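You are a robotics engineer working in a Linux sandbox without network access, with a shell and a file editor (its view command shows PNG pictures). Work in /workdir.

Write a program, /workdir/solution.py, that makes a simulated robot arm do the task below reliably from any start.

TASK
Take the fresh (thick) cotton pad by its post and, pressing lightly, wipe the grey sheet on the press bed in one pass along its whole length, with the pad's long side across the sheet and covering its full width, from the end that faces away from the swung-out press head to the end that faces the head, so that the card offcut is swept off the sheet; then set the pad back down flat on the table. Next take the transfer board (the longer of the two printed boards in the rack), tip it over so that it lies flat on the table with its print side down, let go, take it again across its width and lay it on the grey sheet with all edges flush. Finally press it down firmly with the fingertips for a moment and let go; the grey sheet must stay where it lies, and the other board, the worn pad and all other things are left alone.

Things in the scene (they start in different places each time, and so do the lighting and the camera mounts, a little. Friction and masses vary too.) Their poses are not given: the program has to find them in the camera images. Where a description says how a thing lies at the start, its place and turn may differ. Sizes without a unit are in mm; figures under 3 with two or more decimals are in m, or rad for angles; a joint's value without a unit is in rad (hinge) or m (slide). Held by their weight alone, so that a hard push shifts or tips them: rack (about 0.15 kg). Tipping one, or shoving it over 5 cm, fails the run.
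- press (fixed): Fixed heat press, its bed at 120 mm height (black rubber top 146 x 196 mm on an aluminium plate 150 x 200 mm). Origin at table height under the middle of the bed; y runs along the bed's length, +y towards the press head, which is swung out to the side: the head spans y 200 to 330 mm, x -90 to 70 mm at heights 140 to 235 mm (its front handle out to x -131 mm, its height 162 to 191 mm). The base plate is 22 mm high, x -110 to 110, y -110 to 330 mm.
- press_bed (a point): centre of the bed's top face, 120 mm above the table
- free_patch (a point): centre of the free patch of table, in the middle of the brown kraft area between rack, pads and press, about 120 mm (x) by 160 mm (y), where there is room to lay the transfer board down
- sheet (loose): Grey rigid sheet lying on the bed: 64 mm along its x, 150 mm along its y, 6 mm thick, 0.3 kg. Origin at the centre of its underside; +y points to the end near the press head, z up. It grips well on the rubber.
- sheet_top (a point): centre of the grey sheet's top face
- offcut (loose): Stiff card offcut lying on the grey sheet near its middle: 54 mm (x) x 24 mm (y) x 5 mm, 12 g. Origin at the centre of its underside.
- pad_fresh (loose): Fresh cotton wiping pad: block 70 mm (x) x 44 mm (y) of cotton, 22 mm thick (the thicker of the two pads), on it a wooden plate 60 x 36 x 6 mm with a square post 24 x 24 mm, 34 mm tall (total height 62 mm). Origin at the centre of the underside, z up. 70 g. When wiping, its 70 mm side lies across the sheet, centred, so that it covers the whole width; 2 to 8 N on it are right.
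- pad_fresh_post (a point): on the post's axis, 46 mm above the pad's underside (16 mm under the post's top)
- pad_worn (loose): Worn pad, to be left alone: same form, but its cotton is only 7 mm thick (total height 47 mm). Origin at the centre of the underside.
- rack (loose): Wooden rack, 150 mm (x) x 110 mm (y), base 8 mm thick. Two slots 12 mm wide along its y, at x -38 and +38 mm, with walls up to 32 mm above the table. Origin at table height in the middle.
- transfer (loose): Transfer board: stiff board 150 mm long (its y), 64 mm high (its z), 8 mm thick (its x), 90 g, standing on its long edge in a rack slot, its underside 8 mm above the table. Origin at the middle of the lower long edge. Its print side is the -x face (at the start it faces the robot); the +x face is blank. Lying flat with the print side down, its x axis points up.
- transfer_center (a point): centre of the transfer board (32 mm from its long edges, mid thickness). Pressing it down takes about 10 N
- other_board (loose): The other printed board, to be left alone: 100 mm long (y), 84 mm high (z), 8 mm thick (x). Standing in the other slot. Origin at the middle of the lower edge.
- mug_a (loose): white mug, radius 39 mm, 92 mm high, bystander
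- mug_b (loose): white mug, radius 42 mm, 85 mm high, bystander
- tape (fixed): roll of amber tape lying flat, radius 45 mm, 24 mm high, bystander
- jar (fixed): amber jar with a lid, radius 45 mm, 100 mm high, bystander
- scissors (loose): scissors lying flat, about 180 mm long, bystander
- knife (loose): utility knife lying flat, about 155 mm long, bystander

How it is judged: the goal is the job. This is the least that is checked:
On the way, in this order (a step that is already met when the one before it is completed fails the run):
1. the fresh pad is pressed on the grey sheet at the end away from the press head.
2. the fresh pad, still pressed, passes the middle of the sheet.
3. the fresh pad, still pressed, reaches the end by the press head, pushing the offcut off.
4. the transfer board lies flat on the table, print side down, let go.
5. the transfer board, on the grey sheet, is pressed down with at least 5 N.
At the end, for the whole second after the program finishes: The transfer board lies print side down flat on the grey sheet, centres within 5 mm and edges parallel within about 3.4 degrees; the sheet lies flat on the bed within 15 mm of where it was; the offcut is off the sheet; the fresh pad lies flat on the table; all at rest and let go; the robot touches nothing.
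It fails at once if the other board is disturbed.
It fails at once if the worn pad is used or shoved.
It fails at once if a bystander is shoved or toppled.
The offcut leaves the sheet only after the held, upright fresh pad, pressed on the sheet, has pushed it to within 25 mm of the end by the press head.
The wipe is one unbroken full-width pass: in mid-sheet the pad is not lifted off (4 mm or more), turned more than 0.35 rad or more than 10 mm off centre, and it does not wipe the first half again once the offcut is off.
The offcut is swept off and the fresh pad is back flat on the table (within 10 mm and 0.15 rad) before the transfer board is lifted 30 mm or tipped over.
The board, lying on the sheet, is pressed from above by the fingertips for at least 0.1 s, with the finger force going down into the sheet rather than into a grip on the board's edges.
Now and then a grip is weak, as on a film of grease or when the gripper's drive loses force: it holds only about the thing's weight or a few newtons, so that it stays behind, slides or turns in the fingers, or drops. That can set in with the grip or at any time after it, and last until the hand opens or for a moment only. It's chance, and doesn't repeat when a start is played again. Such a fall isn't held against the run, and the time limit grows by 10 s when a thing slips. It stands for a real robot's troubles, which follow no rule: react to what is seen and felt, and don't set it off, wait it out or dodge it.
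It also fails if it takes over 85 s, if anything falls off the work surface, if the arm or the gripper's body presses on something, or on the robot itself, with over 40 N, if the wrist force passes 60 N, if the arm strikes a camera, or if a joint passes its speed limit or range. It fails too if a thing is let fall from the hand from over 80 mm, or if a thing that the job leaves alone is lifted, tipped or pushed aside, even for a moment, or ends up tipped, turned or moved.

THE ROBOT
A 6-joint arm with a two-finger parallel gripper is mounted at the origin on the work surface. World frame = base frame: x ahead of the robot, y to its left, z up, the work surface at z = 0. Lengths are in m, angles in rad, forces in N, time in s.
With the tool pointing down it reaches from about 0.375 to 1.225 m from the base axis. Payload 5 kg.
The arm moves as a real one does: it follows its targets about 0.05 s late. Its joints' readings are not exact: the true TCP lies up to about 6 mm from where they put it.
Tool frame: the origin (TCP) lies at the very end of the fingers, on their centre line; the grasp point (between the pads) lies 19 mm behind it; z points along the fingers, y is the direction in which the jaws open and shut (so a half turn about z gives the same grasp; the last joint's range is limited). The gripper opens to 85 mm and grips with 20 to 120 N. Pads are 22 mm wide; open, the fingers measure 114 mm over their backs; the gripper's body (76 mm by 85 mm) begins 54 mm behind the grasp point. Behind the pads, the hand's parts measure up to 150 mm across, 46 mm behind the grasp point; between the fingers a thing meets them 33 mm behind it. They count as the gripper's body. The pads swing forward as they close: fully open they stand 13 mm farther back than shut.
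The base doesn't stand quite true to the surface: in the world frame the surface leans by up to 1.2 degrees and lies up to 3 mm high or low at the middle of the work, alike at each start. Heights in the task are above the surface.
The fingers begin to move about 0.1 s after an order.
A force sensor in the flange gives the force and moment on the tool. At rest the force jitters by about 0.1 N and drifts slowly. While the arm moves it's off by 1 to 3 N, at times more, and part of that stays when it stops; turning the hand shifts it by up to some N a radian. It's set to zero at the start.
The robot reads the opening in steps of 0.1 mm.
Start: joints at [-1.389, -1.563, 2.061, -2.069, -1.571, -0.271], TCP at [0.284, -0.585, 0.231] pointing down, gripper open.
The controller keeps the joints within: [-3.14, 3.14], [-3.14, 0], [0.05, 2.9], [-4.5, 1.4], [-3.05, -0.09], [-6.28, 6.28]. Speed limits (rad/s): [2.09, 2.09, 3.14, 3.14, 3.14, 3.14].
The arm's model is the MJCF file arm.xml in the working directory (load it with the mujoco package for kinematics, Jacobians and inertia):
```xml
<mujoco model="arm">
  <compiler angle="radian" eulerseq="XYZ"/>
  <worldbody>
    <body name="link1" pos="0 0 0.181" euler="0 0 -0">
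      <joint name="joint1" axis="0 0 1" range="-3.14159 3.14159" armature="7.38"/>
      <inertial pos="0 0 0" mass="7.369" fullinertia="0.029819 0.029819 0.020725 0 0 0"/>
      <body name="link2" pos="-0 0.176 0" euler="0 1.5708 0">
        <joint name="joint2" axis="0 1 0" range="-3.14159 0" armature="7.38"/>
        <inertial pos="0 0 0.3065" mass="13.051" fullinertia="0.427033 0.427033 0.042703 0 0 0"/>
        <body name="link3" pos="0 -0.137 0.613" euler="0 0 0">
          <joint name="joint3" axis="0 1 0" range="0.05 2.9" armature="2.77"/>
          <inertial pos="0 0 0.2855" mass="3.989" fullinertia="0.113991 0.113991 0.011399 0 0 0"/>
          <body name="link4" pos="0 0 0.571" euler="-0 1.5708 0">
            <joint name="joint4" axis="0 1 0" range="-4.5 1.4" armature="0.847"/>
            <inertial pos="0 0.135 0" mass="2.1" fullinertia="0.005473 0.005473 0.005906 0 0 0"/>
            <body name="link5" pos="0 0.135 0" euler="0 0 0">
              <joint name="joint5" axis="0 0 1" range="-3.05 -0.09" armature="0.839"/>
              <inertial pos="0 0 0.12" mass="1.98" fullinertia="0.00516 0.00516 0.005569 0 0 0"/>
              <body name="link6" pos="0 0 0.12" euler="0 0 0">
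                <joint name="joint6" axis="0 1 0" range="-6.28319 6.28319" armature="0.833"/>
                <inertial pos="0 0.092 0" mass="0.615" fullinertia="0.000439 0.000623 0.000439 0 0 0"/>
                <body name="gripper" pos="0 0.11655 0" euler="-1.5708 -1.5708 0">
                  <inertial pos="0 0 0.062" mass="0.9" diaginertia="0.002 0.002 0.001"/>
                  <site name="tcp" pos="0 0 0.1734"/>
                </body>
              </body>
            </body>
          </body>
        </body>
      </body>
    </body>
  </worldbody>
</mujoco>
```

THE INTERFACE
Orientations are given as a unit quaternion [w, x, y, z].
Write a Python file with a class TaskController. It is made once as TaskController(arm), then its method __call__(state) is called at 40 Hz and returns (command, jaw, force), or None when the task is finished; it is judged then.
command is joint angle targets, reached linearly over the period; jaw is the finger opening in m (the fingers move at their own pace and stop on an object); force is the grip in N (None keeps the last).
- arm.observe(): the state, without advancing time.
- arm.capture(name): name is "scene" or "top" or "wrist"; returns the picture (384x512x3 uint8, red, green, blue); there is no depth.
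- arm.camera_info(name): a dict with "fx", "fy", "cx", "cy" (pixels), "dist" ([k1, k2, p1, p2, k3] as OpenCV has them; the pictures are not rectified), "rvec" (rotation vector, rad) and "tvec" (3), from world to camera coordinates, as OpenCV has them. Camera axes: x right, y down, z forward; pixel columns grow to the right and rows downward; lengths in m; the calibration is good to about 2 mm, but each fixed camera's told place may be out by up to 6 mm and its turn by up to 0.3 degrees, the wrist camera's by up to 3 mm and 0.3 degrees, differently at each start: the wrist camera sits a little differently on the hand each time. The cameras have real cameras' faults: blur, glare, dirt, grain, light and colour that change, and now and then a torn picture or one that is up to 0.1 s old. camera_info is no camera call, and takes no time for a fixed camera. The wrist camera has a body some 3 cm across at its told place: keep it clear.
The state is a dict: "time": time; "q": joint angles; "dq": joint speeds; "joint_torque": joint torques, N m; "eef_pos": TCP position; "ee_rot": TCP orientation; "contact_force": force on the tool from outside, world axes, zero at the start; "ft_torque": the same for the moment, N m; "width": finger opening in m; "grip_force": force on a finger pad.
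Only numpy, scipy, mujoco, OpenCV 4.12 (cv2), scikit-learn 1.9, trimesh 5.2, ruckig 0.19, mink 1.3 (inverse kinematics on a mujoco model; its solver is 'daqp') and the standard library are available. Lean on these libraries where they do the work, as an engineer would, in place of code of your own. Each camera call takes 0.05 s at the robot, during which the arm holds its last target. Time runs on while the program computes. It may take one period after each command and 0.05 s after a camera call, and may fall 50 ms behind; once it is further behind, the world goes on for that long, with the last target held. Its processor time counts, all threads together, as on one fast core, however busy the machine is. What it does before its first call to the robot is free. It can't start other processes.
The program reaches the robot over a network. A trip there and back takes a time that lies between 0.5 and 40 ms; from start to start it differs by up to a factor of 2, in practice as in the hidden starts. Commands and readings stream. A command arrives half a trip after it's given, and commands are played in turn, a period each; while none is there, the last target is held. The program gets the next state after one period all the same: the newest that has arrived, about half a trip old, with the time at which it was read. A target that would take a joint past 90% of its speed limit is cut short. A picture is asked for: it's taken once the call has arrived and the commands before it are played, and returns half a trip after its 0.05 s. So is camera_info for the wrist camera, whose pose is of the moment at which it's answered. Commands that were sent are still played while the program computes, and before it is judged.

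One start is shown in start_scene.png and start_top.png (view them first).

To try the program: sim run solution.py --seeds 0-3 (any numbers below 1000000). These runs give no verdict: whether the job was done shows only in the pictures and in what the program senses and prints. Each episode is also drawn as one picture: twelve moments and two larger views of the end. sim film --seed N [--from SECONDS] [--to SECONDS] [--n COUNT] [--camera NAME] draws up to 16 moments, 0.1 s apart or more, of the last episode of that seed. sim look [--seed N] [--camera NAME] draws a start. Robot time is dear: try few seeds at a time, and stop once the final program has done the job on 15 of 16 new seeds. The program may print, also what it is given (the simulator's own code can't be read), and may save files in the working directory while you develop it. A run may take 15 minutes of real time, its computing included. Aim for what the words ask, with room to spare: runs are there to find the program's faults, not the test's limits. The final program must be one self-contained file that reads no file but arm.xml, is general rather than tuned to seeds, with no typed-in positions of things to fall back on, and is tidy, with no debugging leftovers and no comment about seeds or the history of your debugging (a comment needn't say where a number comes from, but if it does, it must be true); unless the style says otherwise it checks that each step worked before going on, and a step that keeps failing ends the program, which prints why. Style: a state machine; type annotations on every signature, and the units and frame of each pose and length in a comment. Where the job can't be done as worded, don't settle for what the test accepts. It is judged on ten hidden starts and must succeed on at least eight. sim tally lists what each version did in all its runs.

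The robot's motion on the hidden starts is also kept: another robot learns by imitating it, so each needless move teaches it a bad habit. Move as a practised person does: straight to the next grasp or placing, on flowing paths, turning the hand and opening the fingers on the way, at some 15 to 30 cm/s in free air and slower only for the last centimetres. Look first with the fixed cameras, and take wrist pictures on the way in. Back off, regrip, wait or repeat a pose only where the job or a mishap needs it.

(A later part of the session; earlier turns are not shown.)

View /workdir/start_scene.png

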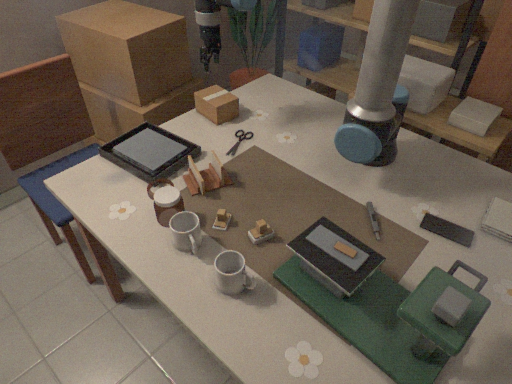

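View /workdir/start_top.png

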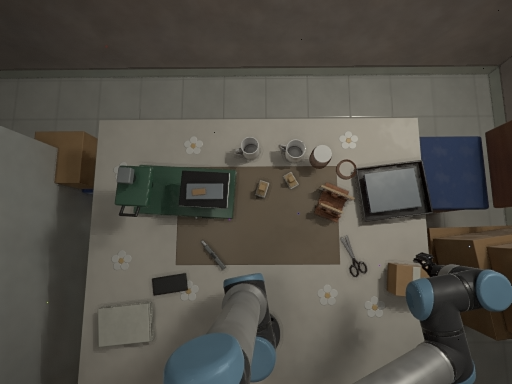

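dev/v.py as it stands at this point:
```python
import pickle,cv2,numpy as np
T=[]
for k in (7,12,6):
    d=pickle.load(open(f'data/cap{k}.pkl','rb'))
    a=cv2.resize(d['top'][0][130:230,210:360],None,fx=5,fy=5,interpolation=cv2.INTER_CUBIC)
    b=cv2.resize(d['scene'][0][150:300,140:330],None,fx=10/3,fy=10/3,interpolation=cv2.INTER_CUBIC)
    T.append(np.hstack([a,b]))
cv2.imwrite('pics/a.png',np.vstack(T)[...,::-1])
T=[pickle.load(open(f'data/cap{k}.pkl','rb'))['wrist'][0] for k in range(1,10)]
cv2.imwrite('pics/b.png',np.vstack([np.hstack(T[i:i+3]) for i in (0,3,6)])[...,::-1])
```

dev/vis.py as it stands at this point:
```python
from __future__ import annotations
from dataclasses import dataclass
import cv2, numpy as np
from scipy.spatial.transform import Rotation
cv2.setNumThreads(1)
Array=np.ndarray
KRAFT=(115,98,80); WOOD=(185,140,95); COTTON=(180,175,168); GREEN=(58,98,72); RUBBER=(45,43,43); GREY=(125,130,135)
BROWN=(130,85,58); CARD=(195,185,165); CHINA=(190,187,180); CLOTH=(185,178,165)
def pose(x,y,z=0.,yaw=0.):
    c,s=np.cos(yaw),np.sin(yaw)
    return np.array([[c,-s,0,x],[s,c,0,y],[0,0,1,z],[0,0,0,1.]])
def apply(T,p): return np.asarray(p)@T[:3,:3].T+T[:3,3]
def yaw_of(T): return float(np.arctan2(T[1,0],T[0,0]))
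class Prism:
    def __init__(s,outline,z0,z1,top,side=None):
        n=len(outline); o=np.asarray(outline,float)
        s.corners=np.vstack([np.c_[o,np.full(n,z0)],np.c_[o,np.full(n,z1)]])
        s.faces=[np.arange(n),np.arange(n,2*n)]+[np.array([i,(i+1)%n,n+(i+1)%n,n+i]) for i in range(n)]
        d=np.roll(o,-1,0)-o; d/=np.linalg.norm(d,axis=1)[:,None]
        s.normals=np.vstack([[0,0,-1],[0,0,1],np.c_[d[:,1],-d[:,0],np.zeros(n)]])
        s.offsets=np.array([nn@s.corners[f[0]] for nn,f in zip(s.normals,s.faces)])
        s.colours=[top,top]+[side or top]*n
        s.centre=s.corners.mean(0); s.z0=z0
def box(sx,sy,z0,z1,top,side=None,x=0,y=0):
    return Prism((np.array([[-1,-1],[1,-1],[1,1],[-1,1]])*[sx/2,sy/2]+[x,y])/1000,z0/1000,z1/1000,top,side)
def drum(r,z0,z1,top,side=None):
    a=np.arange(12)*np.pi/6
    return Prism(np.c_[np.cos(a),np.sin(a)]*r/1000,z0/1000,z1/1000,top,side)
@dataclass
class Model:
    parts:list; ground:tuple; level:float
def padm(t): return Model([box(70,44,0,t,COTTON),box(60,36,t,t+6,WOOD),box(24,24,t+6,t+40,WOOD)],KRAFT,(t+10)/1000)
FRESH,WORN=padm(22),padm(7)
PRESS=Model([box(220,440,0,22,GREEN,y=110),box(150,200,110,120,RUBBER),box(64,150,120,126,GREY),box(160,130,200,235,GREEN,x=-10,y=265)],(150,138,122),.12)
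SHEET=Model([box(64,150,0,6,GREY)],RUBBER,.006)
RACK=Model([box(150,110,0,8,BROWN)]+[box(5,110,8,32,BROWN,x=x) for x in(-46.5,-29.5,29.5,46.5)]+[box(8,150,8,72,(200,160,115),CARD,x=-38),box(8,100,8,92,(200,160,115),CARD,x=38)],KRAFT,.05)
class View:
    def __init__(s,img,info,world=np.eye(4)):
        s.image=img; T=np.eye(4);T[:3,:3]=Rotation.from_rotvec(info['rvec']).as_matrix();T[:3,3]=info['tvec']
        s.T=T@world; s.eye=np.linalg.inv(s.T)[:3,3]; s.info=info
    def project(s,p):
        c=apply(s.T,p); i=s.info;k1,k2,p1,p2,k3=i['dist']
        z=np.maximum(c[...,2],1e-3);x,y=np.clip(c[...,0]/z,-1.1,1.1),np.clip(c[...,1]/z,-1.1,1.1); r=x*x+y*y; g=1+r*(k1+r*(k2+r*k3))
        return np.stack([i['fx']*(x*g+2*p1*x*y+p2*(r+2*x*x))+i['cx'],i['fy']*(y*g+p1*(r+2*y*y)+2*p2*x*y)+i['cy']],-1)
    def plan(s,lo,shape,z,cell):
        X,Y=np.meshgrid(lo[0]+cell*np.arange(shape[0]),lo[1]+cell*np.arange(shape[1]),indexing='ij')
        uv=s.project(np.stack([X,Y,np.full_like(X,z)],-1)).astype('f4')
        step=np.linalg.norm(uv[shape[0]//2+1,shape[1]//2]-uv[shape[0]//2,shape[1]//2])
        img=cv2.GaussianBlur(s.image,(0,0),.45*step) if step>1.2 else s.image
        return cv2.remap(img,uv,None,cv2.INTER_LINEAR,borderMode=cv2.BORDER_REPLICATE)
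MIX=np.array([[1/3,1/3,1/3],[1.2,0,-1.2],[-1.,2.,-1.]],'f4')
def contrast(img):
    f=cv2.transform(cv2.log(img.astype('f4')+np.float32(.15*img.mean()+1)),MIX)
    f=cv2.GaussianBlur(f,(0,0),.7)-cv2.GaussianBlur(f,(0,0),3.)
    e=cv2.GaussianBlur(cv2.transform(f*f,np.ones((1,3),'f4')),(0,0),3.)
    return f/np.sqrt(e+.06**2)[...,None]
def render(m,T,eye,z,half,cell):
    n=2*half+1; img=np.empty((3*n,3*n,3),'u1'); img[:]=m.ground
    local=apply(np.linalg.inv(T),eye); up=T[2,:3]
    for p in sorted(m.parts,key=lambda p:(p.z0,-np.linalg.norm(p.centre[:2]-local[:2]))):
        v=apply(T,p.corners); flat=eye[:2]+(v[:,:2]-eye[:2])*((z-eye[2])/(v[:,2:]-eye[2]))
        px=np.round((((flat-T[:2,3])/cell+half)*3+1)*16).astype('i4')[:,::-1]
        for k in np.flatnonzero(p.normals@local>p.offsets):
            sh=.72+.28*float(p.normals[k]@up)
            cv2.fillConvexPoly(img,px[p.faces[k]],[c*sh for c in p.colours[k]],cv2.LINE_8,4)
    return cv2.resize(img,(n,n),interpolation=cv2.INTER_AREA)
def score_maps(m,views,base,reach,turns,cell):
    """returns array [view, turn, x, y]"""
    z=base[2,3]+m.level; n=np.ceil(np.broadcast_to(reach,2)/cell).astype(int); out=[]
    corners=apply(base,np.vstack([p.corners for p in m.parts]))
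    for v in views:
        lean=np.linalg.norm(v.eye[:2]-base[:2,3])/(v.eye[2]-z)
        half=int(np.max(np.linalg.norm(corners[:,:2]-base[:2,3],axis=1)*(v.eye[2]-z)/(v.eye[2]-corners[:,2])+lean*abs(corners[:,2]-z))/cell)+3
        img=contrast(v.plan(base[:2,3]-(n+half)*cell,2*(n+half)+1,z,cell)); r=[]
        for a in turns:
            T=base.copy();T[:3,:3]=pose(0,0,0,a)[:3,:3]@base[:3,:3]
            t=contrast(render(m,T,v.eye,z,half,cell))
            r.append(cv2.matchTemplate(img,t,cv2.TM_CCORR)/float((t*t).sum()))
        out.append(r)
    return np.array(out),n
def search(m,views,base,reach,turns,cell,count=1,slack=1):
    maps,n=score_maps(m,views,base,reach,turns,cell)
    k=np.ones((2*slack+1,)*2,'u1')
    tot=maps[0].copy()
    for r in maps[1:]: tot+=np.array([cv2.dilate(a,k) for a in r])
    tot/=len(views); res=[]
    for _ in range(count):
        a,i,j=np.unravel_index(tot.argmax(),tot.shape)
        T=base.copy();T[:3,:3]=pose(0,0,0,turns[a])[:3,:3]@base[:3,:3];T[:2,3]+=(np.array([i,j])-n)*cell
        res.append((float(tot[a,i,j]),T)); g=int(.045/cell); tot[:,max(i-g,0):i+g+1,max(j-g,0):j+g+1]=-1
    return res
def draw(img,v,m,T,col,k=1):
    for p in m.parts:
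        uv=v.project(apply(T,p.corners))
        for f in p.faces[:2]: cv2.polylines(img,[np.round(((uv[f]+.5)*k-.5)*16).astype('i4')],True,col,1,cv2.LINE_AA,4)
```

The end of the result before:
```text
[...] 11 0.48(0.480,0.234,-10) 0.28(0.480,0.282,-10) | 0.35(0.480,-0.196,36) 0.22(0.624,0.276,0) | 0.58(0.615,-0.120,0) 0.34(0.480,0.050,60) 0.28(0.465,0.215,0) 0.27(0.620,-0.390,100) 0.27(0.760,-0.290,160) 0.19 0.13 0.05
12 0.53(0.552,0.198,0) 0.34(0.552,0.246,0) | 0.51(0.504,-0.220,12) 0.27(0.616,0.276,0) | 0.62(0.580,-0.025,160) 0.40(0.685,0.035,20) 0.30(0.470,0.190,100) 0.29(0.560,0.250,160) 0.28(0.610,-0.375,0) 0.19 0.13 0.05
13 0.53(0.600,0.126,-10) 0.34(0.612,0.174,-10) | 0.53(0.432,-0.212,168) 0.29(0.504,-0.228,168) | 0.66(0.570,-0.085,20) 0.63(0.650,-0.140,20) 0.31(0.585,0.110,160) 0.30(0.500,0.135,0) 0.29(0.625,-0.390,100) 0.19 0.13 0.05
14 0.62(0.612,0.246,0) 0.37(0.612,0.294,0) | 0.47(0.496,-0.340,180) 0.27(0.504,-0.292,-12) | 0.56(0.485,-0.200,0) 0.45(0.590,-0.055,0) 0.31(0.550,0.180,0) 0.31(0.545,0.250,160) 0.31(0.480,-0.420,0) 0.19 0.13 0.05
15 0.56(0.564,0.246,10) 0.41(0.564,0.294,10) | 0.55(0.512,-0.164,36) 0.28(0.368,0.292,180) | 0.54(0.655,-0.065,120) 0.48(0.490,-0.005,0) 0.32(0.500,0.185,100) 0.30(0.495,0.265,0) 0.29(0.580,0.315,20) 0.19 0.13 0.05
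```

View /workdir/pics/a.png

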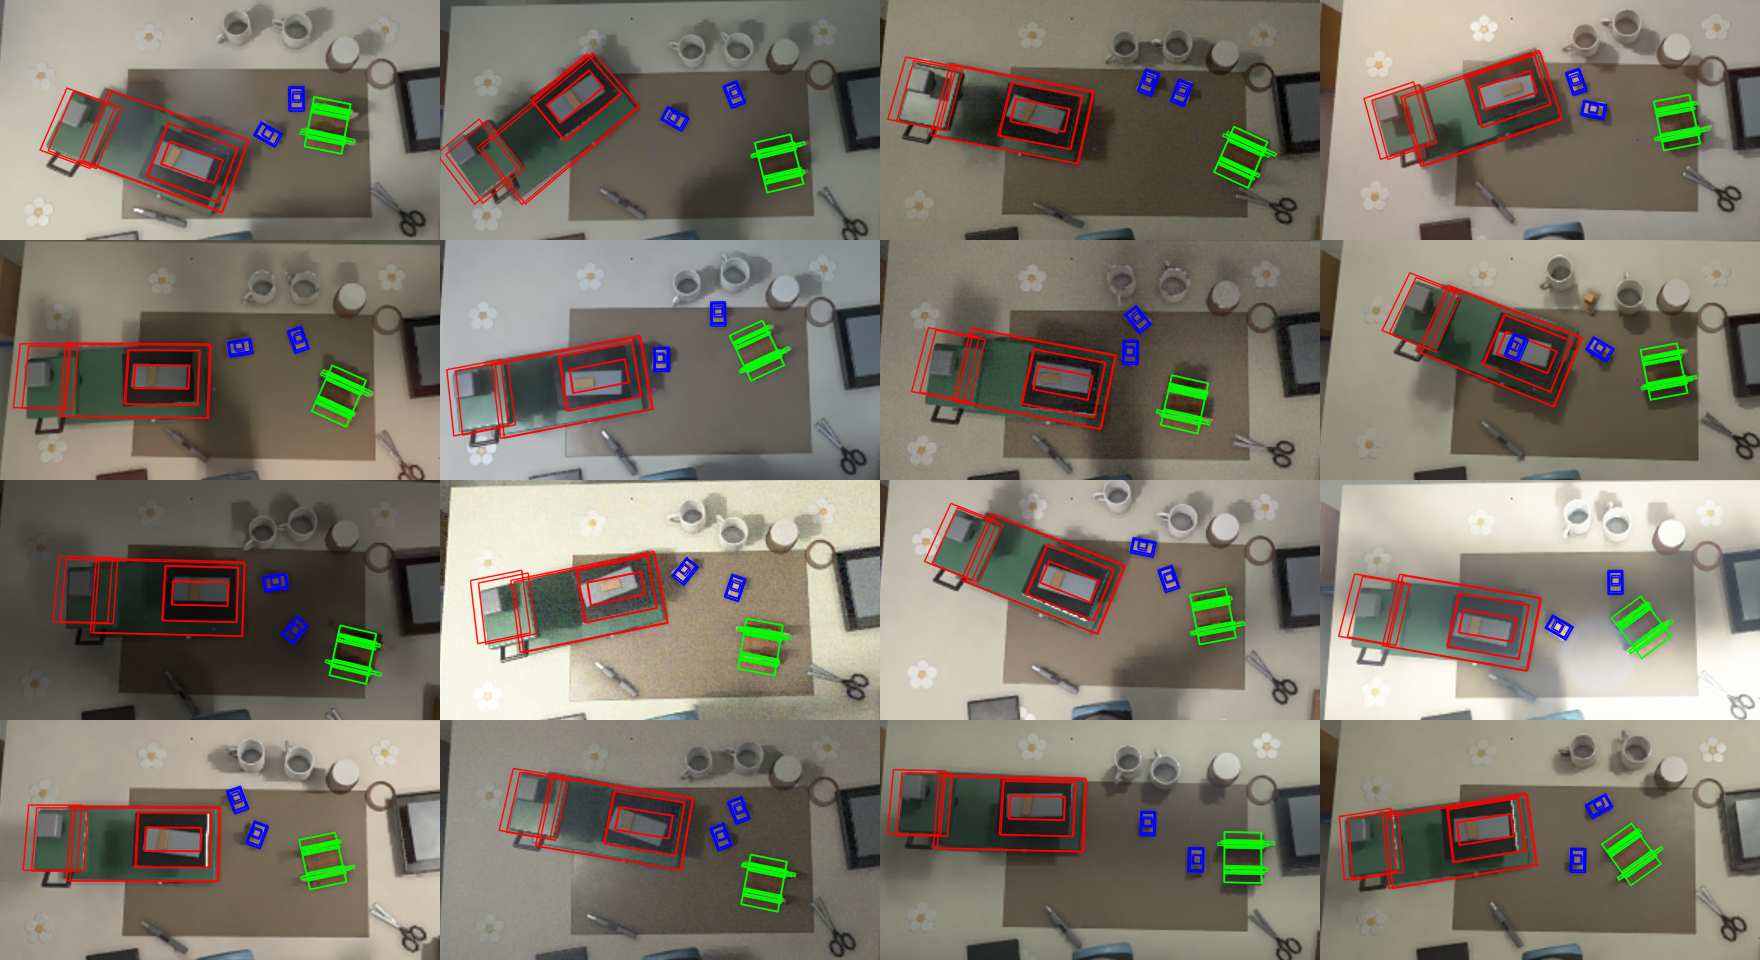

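```bash
cd /workdir; cat > dev/t2.py <<'E'
import sys,pickle,time;sys.path.insert(0,'dev')
from vis import *
from dataclasses import replace
MUG=Model([drum(41,0,88,(215,212,205),CHINA),drum(35,88,88.1,(125,122,118))],CLOTH,.088)
JAR=Model([drum(45,0,85,(115,80,65)),drum(38,85,100,(215,212,205))],CLOTH,.09)
out=[]
rad=np.radians
def peak(m):
    a,i,j=np.unravel_index(m.argmax(),m.shape);return m.max(),a,np.array([i,j])
for k in range(16):
    d=pickle.load(open(f'data/cap{k}.pkl','rb'))
    V=[View(d[n][0],d[n+'_info']) for n in('top','scene')]
    P=search(PRESS,V,pose(.6,.15),(.3,.4),rad(np.arange(0,360,10)),.012)[0][1]
    t=time.process_time()
    sp,P=search(PRESS,V,P,.02,rad(np.arange(-9,10,3)),.005,slack=2)[0]
    ss,S=search(SHEET,V,P@pose(0,0,.12),.03,rad(np.arange(-15,16,3)),.003,slack=3)[0]
    R=search(RACK,V,pose(.6,-.1),(.3,.45),rad(np.arange(0,360,12)),.008)[0][1]
    rr=[search(RACK,V,R@pose(0,0,0,a),.015,rad(np.arange(-9,10,3)),.003,slack=3)[0] for a in(0,np.pi)]
    R=rr[0][1]
    C=sum([search(replace(FRESH,ground=g),V,pose(.6,-.05),(.3,.4),rad(np.arange(0,180,20)),.005,4,2) for g in (KRAFT,CLOTH)],[])
    C.sort(key=lambda c:-c[0]);D=[]
    for s,T in C:
        l=apply(np.linalg.inv(P),T[:3,3]);r=apply(np.linalg.inv(R),T[:3,3])
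        if abs(l[0])<.12 and -.12<l[1]<.34 or abs(r[0])<.085 and abs(r[1])<.065 or any(np.linalg.norm(T[:2,3]-U[:2,3])<.04 for _,U in D):continue
        D.append((s,T))
    txt=''
    for s,T in D[:4]:
        sc=[]
        for m in(FRESH,WORN):
            best=None
            for g in (KRAFT,CLOTH):
                maps,n=score_maps(replace(m,ground=g),V,T,.024,rad(np.arange(-12,13,6)),.002)
                a=[peak(x) for x in maps]
                if best is None or a[0][0]+a[1][0]>best[0][0]+best[1][0]:best=a
            sc.append(best)
        a=sc[0];dirs=[(T[:2,3]-v.eye[:2])/(v.eye[2]-.03) for v in V];dd=dirs[1]-dirs[0]
        h=(a[1][2]-a[0][2])*2@dd/(dd@dd)
        txt+=f'\n    {s:.2f} ({T[0,3]:.3f},{T[1,3]:.3f}) F {a[0][0]:.2f} {a[1][0]:.2f} W {sc[1][0][0]:.2f} {sc[1][1][0]:.2f} h {h:.1f}'
    M=search(MUG,V,pose(.75,-.05),(.2,.35),[0],.005,4,2);J=search(JAR,V,pose(.75,-.05),(.2,.35),[0],.005,2,2)
    f=lambda L:' '.join(f'{s:.2f}({T[0,3]:.3f},{T[1,3]:.3f})' for s,T in L)
    print(k,f'{sp:.2f} {ss:.2f} rack {rr[0][0]:.2f} {rr[1][0]:.2f}',f(M),'|',f(J),txt)
    im=cv2.resize(V[0].image,None,fx=1.5,fy=1.5)
    draw(im,V[0],SHEET,S,(255,0,0),1.5);draw(im,V[0],RACK,R,(0,255,0),1.5)
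    for s,T in D[:2]:draw(im,V[0],FRESH,T,(0,0,255),1.5)
    for s,T in M[:2]+J[:1]:draw(im,V[0],MUG,T,(255,0,255),1.5)
    out.append(im[180:420,130:570])
cv2.imwrite('pics/a.png',np.vstack([np.hstack(out[i:i+4]) for i in range(0,16,4)])[...,::-1])
E
OMP_NUM_THREADS=1 python dev/t2.py
```

View /workdir/pics/a.png

```text
0 0.35 0.64 rack 0.56 0.41 0.47(0.830,0.030) 0.47(0.815,-0.145) 0.35(0.865,-0.045) 0.28(0.860,-0.210) | 0.48(0.750,-0.275) 0.24(0.605,-0.290) 
    0.65 (0.525,-0.060) F 0.57 0.59 W 0.58 0.59 h 11.7
    0.58 (0.630,-0.145) F 0.65 0.34 W 0.66 0.60 h -3.9
    0.33 (0.305,0.185) F 0.16 0.17 W 0.14 0.15 h 13.7
    0.30 (0.605,-0.450) F 0.13 0.19 W 0.17 0.14 h -1.3
1 0.39 0.86 rack 0.42 0.35 0.33(0.760,0.000) 0.28(0.760,-0.135) 0.27(0.725,0.285) 0.24(0.675,0.240) | 0.56(0.745,-0.270) 0.23(0.550,-0.285) 
    0.65 (0.570,0.055) F 0.63 0.56 W 0.66 0.70 h -3.5
    0.53 (0.640,-0.125) F 0.48 0.45 W 0.55 0.63 h -19.0
    0.30 (0.725,-0.245) F 0.15 0.14 W 0.15 0.14 h 14.2
    0.27 (0.600,-0.445) F 0.13 0.18 W 0.16 0.13 h 7.4
2 0.42 0.89 rack 0.55 0.42 0.38(0.780,-0.140) 0.34(0.780,0.015) 0.33(0.675,-0.105) 0.29(0.775,-0.215) | 0.56(0.755,-0.275) 0.26(0.785,-0.160) 
    0.56 (0.685,-0.060) F 0.62 0.47 W 0.67 0.54 h -0.7
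    0.52 (0.655,-0.160) F 0.61 0.38 W 0.66 0.63 h -18.5
    0.33 (0.735,-0.255) F 0.14 0.14 W 0.13 0.17 h 14.5
3 0.37 0.93 rack 0.60 0.42 0.44(0.780,-0.020) 0.44(0.820,-0.140) 0.28(0.735,-0.085) 0.28(0.625,0.090) | 0.51(0.750,-0.280) 0.30(0.595,0.245) 
    0.65 (0.575,-0.050) F 0.64 0.62 W 0.68 0.59 h -4.0
    0.47 (0.660,0.005) F 0.49 0.41 W 0.55 0.66 h -17.2
    0.34 (0.720,-0.270) F 0.16 0.14 W 0.16 0.19 h -16.3
    0.31 (0.325,0.325) F 0.19 0.10 W 0.19 0.13 h -15.6
4 0.48 0.88 rack 0.48 0.35 0.50(0.770,-0.025) 0.49(0.770,-0.150) 0.30(0.665,0.300) 0.27(0.550,-0.230) | 0.57(0.745,-0.280) 0.32(0.555,-0.295) 
    0.56 (0.605,0.045) F 0.63 0.47 W 0.69 0.61 h 0.0
    0.56 (0.630,-0.130) F 0.51 0.45 W 0.58 0.65 h -15.0
    0.34 (0.710,-0.270) F 0.15 0.22 W 0.16 0.19 h -4.3
    0.33 (0.765,-0.290) F 0.19 0.11 W 0.16 0.12 h -9.3
5 0.36 0.83 rack 0.58 0.36 0.40(0.770,0.000) 0.36(0.790,-0.135) 0.30(0.765,-0.350) 0.29(0.670,0.300) | 0.49(0.745,-0.280) 0.27(0.635,-0.165) 
    0.52 (0.560,0.080) F 0.55 0.41 W 0.59 0.50 h 2.3
    0.43 (0.695,-0.090) F 0.49 0.27 W 0.52 0.36 h -13.3
    0.32 (0.625,-0.395) F 0.15 0.09 W 0.15 0.18 h 3.9
    0.30 (0.725,-0.255) F 0.13 0.14 W 0.12 0.13 h -4.0
6 0.39 0.82 rack 0.52 0.39 0.40(0.775,-0.135) 0.37(0.785,0.015) 0.23(0.745,-0.260) 0.22(0.670,0.300) | 0.54(0.750,-0.280) 0.21(0.595,0.110) 
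    0.52 (0.690,-0.030) F 0.48 0.53 W 0.51 0.60 h -4.7
    0.46 (0.590,-0.010) F 0.47 0.40 W 0.54 0.62 h -20.7
    0.33 (0.715,-0.265) F 0.16 0.18 W 0.18 0.21 h -25.3
    0.30 (0.765,-0.290) F 0.18 0.08 W 0.15 0.11 h 12.7
7 0.48 0.90 rack 0.57 0.40 0.52(0.815,0.050) 0.39(0.740,-0.150) 0.29(0.670,0.135) 0.28(0.700,-0.380) | 0.48(0.745,-0.275) 0.30(0.585,0.195) 
    0.62 (0.595,-0.070) F 0.67 0.60 W 0.71 0.63 h 0.6
    0.52 (0.740,-0.035) F 0.48 0.25 W 0.47 0.31 h -15.3
    0.32 (0.320,0.325) F 0.19 0.14 W 0.20 0.16 h -17.4
    0.32 (0.615,-0.450) F 0.13 0.18 W 0.12 0.14 h -12.7
8 0.43 0.90 rack 0.45 0.44 0.53(0.745,-0.050) 0.43(0.810,0.010) 0.41(0.780,-0.165) 0.36(0.830,-0.110) | 0.52(0.745,-0.280) 0.25(0.585,0.175) 
    0.42 (0.615,-0.090) F 0.65 0.25 W 0.70 0.48 h -6.8
    0.41 (0.475,-0.150) F 0.59 0.26 W 0.62 0.38 h -20.9
    0.32 (0.715,-0.270) F 0.12 0.20 W 0.14 0.23 h 7.3
9 0.39 0.72 rack 0.54 0.35 0.47(0.820,-0.010) 0.37(0.850,-0.080) 0.31(0.755,-0.130) 0.30(0.785,-0.200) | 0.51(0.755,-0.275) 0.24(0.705,-0.375) 
    0.60 (0.665,0.015) F 0.59 0.53 W 0.65 0.64 h 7.8
    0.55 (0.610,-0.135) F 0.58 0.32 W 0.60 0.54 h -13.0
    0.34 (0.720,-0.265) F 0.15 0.17 W 0.16 0.19 h 7.0
    0.29 (0.705,0.325) F 0.27 0.18 W 0.26 0.17 h 23.6
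10 0.44 0.85 rack 0.54 0.42 0.47(0.830,0.030) 0.36(0.765,-0.155) 0.32(0.585,0.060) 0.28(0.670,0.175) | 0.53(0.750,-0.280) 0.25(0.880,0.010) 
    0.58 (0.605,-0.125) F 0.55 0.41 W 0.59 0.61 h -19.4
    0.58 (0.700,-0.045) F 0.56 0.56 W 0.59 0.66 h -4.3
    0.31 (0.760,-0.295) F 0.17 0.10 W 0.11 0.17 h 7.2
    0.30 (0.695,0.115) F 0.19 0.18 W 0.20 0.15 h 24.0
11 0.42 0.76 rack 0.42 0.29 0.47(0.775,-0.130) 0.46(0.795,-0.015) 0.33(0.845,-0.095) 0.24(0.665,0.300) | 0.53(0.745,-0.280) 0.25(0.870,-0.095) 
    0.58 (0.615,-0.120) F 0.54 0.43 W 0.57 0.66 h -18.2
    0.45 (0.475,0.050) F 0.24 0.60 W 0.49 0.39 h -3.1
    0.29 (0.710,-0.265) F 0.12 0.19 W 0.13 0.20 h -21.7
    0.27 (0.620,-0.390) F 0.10 0.11 W 0.12 0.17 h 7.8
12 0.45 0.84 rack 0.59 0.42 0.58(0.780,-0.150) 0.47(0.805,-0.015) 0.35(0.805,0.065) 0.32(0.740,-0.210) | 0.50(0.745,-0.275) 0.26(0.700,-0.375) 
    0.62 (0.580,-0.025) F 0.66 0.45 W 0.70 0.54 h -1.6
    0.40 (0.685,0.035) F 0.53 0.45 W 0.55 0.60 h -13.7
    0.32 (0.325,0.335) F 0.17 0.11 W 0.17 0.14 h -17.6
    0.29 (0.690,0.335) F 0.19 0.15 W 0.23 0.19 h -14.2
13 0.37 0.82 rack 0.57 0.39 0.46(0.785,-0.020) 0.35(0.680,0.130) 0.35(0.790,-0.165) 0.27(0.795,-0.235) | 0.47(0.755,-0.275) 0.29(0.790,-0.195) 
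    0.66 (0.570,-0.085) F 0.62 0.60 W 0.64 0.67 h 4.5
    0.63 (0.650,-0.140) F 0.54 0.43 W 0.59 0.64 h -8.1
    0.26 (0.315,-0.190) F 0.19 0.07 W 0.19 0.08 h -34.6
14 0.48 0.85 rack 0.44 0.32 0.44(0.695,-0.235) 0.41(0.735,-0.105) 0.41(0.765,0.005) 0.31(0.665,-0.070) | 0.47(0.750,-0.275) 0.27(0.590,0.210) 
    0.56 (0.485,-0.200) F 0.68 0.41 W 0.69 0.44 h -8.1
    0.45 (0.590,-0.055) F 0.53 0.27 W 0.56 0.51 h -18.5
    0.29 (0.720,-0.255) F 0.14 0.18 W 0.13 0.19 h 1.7
15 0.48 0.85 rack 0.54 0.38 0.66(0.815,-0.020) 0.52(0.810,-0.180) 0.36(0.700,-0.225) 0.30(0.700,-0.375) | 0.45(0.750,-0.275) 0.31(0.800,-0.150) 
    0.54 (0.655,-0.065) F 0.51 0.48 W 0.56 0.65 h -1.2
    0.48 (0.490,-0.005) F 0.55 0.34 W 0.59 0.58 h -15.6
    0.32 (0.695,0.320) F 0.27 0.18 W 0.22 0.16 h -1.9
```

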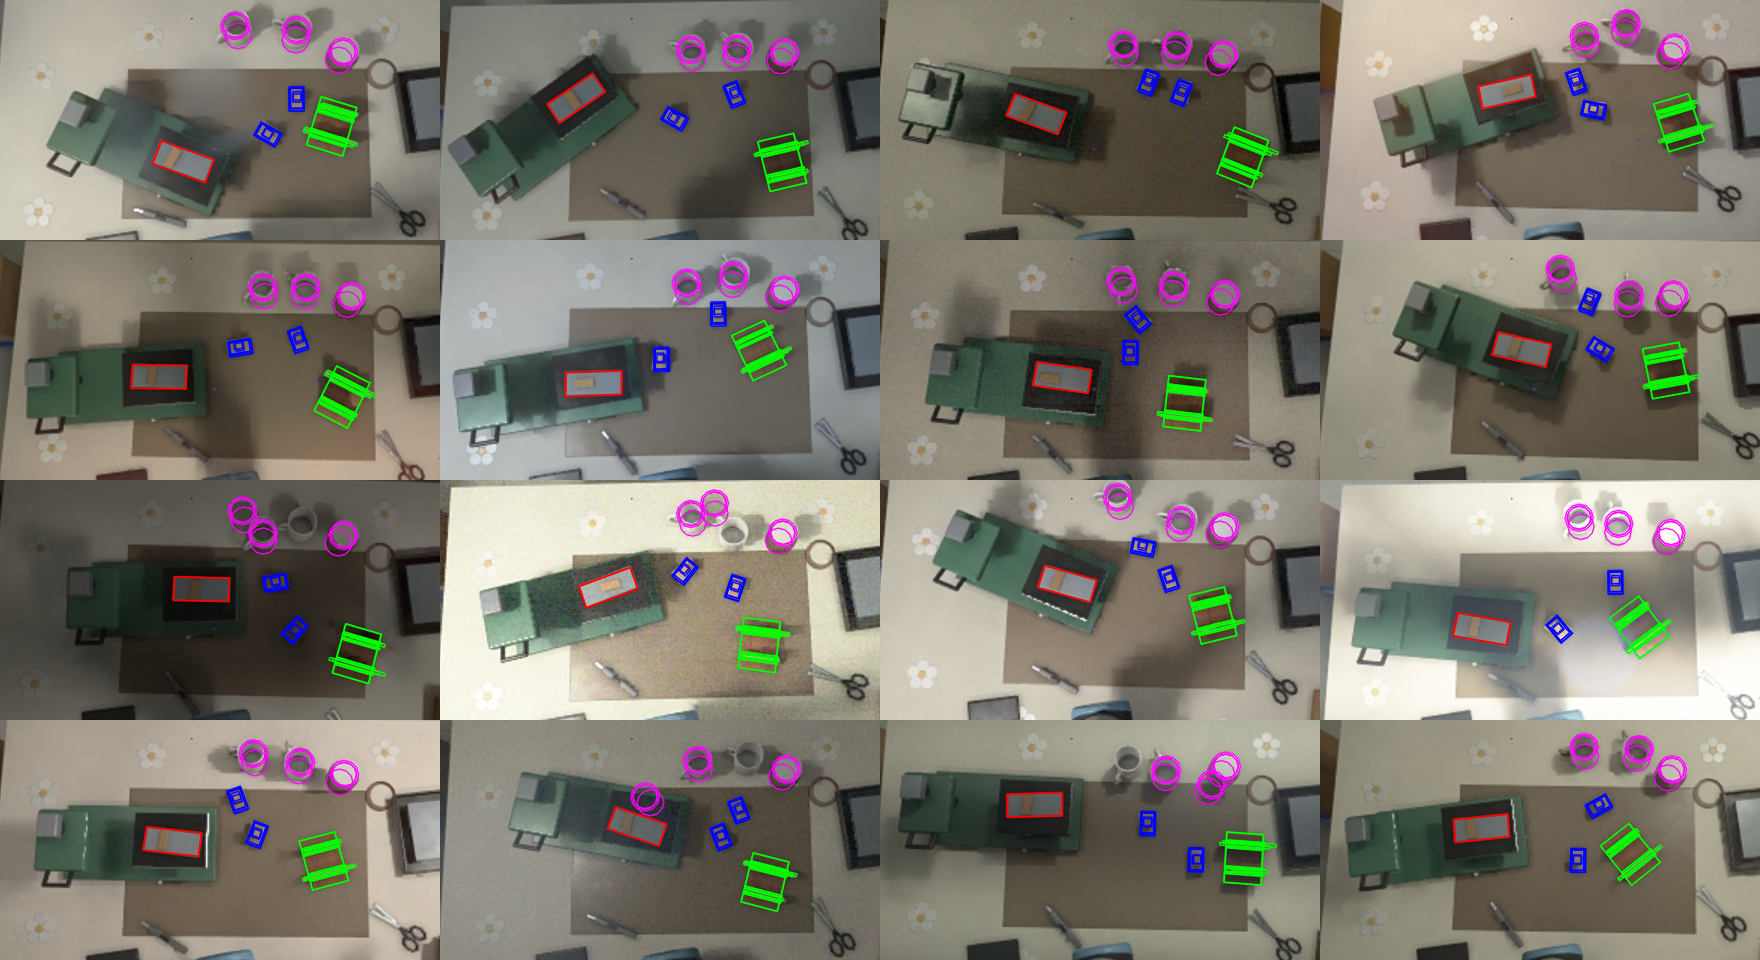

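```bash
cd /workdir; cat > dev/explore.py <<'E'
import sys,pickle,os;sys.path.insert(0,'/workdir/dev')
exec(open('/workdir/dev/vis.py').read().replace('from __future__ import annotations',''))
import mujoco,mink,ruckig
from dataclasses import replace
DT=.025;rad=np.radians
def tool(p):
    T=pose(*p[:4]);T[:3,:3]=T[:3,:3]@Rotation.from_rotvec([np.pi+p[4],0,0]).as_matrix();return T
def profile(d,speed):
    size=np.maximum([np.linalg.norm(d[:3]),abs(d[3]),abs(d[4])],1e-9)
    i=ruckig.InputParameter(1);i.target_position=[1.]
    i.max_velocity=[min([speed,1.7,1.]/size)];i.max_acceleration=[min([1.,5,3]/size)];i.max_jerk=[min([7,35,20]/size)]
    t=ruckig.Trajectory(1);ruckig.Ruckig(1).calculate(i,t);n=int(t.duration/DT)+1
    return np.diff([t.at_time(t.duration*k/n)[0][0] for k in range(n+1)])[:,None]*d
def near(a,b,per): return b+(a-b+per/2)%per-per/2
class TaskController:
    def __init__(s,arm):
        s.arm=arm;s.m=mujoco.MjModel.from_xml_path('arm.xml');s.c=mink.Configuration(s.m);s.task=mink.FrameTask('tcp','site',1,1)
        s.st=arm.observe();s.c.update(s.st['q']);T=s.tcp();s.p=np.r_[T[:3,3],yaw_of(T),0];s.jaw=.085;s.f=40;s.log=[];s.pics=[];s.g=s.run();s.tag=''
    def tcp(s):
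        T=np.eye(4);T[:3,:3]=Rotation.from_quat(s.st['ee_rot'],scalar_first=True).as_matrix();T[:3,3]=s.st['eef_pos'];return T
    def __call__(s,st):
        s.st=st
        try: next(s.g)
        except StopIteration:
            pickle.dump((s.log,s.pics),open('data/explore.pkl','wb'));return None
        s.task.set_target(mink.SE3.from_matrix(tool(s.p)))
        for _ in range(2): s.c.integrate_inplace(mink.solve_ik(s.c,[s.task],1.,'daqp',1e-9),1.)
        s.log.append((s.tag,st,s.p.copy(),s.jaw));return s.c.q.copy(),s.jaw,s.f
    def go(s,g,v=.27):
        for d in profile(np.array(g)-s.p,v): s.p=s.p+d;yield
    def by(s,d,v=.2): yield from s.go(s.p+np.r_[d,0,0,0,0,0][:5],v)
    def wait(s,t):
        for _ in range(int(t/DT)): yield
    def pic(s,tag,n='wrist'):
        v=View(s.arm.capture(n),s.arm.camera_info(n));s.pics.append((tag,n,v.image,v.info,s.st));return v
    def look(s,tag,m,T,reach=.02):
        yield from s.wait(.2);v=s.pic(tag)
        sc,T=search(m,[v],T,reach,rad(np.arange(-12,13,3)),.002)[0];sc,T=search(m,[v],T,.004,rad(np.arange(-3,4,1)),.001)[0]
        print(tag,sc,T[:3,3],yaw_of(T));return T
    def touch(s,v,lim,depth=.04):
        yield from s.wait(.2);f0=s.st['contact_force'][2];z=s.p[2]
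        while s.st['contact_force'][2]-f0<lim and z-s.p[2]<depth: s.p=s.p-[0,0,v*DT,0,0];yield
        print(s.tag,'touch',s.st['eef_pos'],s.p);return f0
    def run(s):
        V=[s.pic('start',n) for n in('top','scene')]
        P=search(PRESS,V,pose(.6,.15),(.3,.4),rad(np.arange(0,360,10)),.012)[0][1]
        S=search(SHEET,V,P@pose(0,0,.12),.03,rad(np.arange(-15,16,3)),.003,slack=3)[0][1]
        R=search(RACK,V,pose(.6,-.1),(.3,.45),rad(np.arange(0,360,12)),.008)[0][1]
        D=search(FRESH,V,pose(.6,-.05),(.3,.4),rad(np.arange(0,180,20)),.005,5,2)[0][1]
        s.jaw=.045;s.tag='topad'
        yield from s.go([*D[:2,3],.115,near(yaw_of(D),0,np.pi),0])
        D=yield from s.look('pad',FRESH,D);y=near(yaw_of(D),0,np.pi)
        yield from s.go([*D[:2,3],.1,y,0]);yield from s.go([*D[:2,3],.038,y,0]);s.jaw=0;s.tag='close';yield from s.wait(.8);home=s.p.copy()
        s.pic('held');s.tag='carry';yield from s.by([0,0,.16]);ys=near(yaw_of(S),0,np.pi)
        yield from s.go([*apply(S,[0,-.062,0])[:2],.198,ys,0]);S=yield from s.look('sheet',SHEET,S);ys=near(yaw_of(S),0,np.pi)
        yield from s.go([*apply(S,[0,-.062,0])[:2],.176,ys,0]);s.tag='touch1';f0=yield from s.touch(.008,3)
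        yield from s.wait(.5);s.tag='wipe'
        for d in profile(np.r_[S[:3,1]*.127,0,0],.06):
            s.p=s.p+d;s.p[2]+=np.clip((s.st['contact_force'][2]-f0-4.5)*.0006,-.01,.01)*DT;yield
        yield from s.wait(.4);s.pic('wiped');s.tag='up';yield from s.by([0,0,.03]);yield from s.wait(.3)
        yield from s.go([*home[:2],.195,home[3],0]);yield from s.go(home+[0,0,.006,0,0]);s.tag='touch2';yield from s.touch(.015,2);yield from s.wait(.3)
        s.jaw=.04;s.tag='open';yield from s.wait(.5);yield from s.by([0,0,.08])
        B=R@pose(-.038,0,.008);yb=near(yaw_of(B)+np.pi/2,np.pi/2,np.pi);s.tag='torack'
        yield from s.go([*B[:2,3],.12,yb,0]);B=yield from s.look('rack',RACK,R);B=B@pose(-.038,0,.008);yb=near(yaw_of(B)+np.pi/2,np.pi/2,np.pi)
        yield from s.go([*B[:2,3],.1,yb,0]);yield from s.go([*B[:2,3],.054,yb,0]);s.jaw=0;s.tag='close2';yield from s.wait(.7);s.pic('heldboard')
        s.tag='carry2';yield from s.by([0,0,.1]);
        yield from s.go([.43,-.05,.15,0,0]);t=rad(40)*-1
        # hand x = +X, print side towards +Y after turning by -90 deg... 
        yield from s.go([.43,-.05,.052,0,t]);print('tool z',tool(s.p)[:3,2]);s.tag='touch3';yield from s.touch(.012,2.5);yield from s.wait(.3);s.pic('tilted')
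        s.jaw=.07;s.tag='tip';yield from s.wait(.6);yield from s.by(-tool(s.p)[:3,2]*.03,.1);s.jaw=.085
        yield from s.go([.43,-.045,.08,0,0]);yield from s.wait(.3);s.pic('flat');s.pic('flat','top');s.pic('flat','scene')
        BOARD=Model([box(150,64,0,8,CARD)],KRAFT,.008);F=yield from s.look('flat',BOARD,pose(.43,-.045),.03)
        s.jaw=.078;yield from s.go([*F[:2,3],.05,near(yaw_of(F),0,np.pi),0]);yield from s.by([0,0,-.048]);s.tag='touch4';yield from s.touch(.008,2.5,.025);yield from s.wait(.3)
        yield from s.by([0,0,.0058]);s.jaw=0;s.tag='close3';yield from s.wait(.6);z0=s.p[2];s.tag='carry3';yield from s.by([0,0,.165])
        ys=near(yaw_of(S)+np.pi/2,np.pi/2,np.pi);yield from s.go([*apply(S,[0,-.035,0])[:2],s.p[2],ys,0]);yield from s.wait(.2);s.pic('over')
        yield from s.go([*S[:2,3],z0+.14,ys,0]);s.tag='touch5';yield from s.touch(.012,2.5,.025);yield from s.wait(.3);s.jaw=.085;yield from s.wait(.5)
        yield from s.by([0,0,.03]);yield from s.wait(.2);s.pic('laid');s.jaw=0;s.tag='shut';yield from s.wait(1.2);s.tag='touch6';yield from s.touch(.012,6,.04);yield from s.wait(.5);yield from s.by([0,0,.05])
E
time sim run dev/explore.py --seeds 3
```

```text
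seed 3: ran (47.32 s, 0.72 s of it while the program computed)
  peaks (forces smoothed over 0.04 s; joint_speed as a share of its limit): {'wrist_N': 47.72, 'joint_speed': 0.66}
  printed:
    pad 0.75823575258255 [ 0.578 -0.043  0.   ] 1.5533430342749532
    sheet 0.7418094277381897 [0.605 0.197 0.12 ] 0.2617993877991494
    touch1 touch [0.62100585 0.13711135 0.17242459] [0.62104678 0.1371126  0.1718     0.26179939 0.        ]
    touch2 touch [ 0.57795827 -0.04298928  0.03811365] [ 0.578      -0.043       0.036875    1.55334303  0.        ]
    rack 0.34846076369285583 [ 0.547 -0.3    0.   ] 0.3141592653589793
    tool z [-2.19641877e-32 -6.42787610e-01 -7.66044443e-01]
    touch3 touch [ 0.42997742 -0.05000455  0.03890595] [ 4.30000000e-01 -5.00000000e-02  3.79000000e-02 -3.41702102e-32
     -6.98131701e-01]
    flat 0.9441723823547363 [ 0.432 -0.053  0.   ] 0.0
    touch4 touch [ 0.43200977 -0.05300117 -0.01231765] [ 4.32000000e-01 -5.30000000e-02 -1.30000000e-02 -1.94659139e-64
     -3.49074802e-33]
    touch5 touch [0.60494452 0.1969916  0.12535242] [ 6.05000000e-01  1.97000000e-01  1.24400000e-01  1.83259571e+00
     -2.10089436e-64]
    touch6 touch [0.60502929 0.19700159 0.13683998] [ 6.05000000e-01  1.97000000e-01  1.35800000e-01  1.83259571e+00
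     -2.10089436e-64]
seed 3 drawn, picture: /workdir/pics/film_17_3.png
1 run

real	0m31.472s
user	0m0.021s
sys	0m0.004s
```

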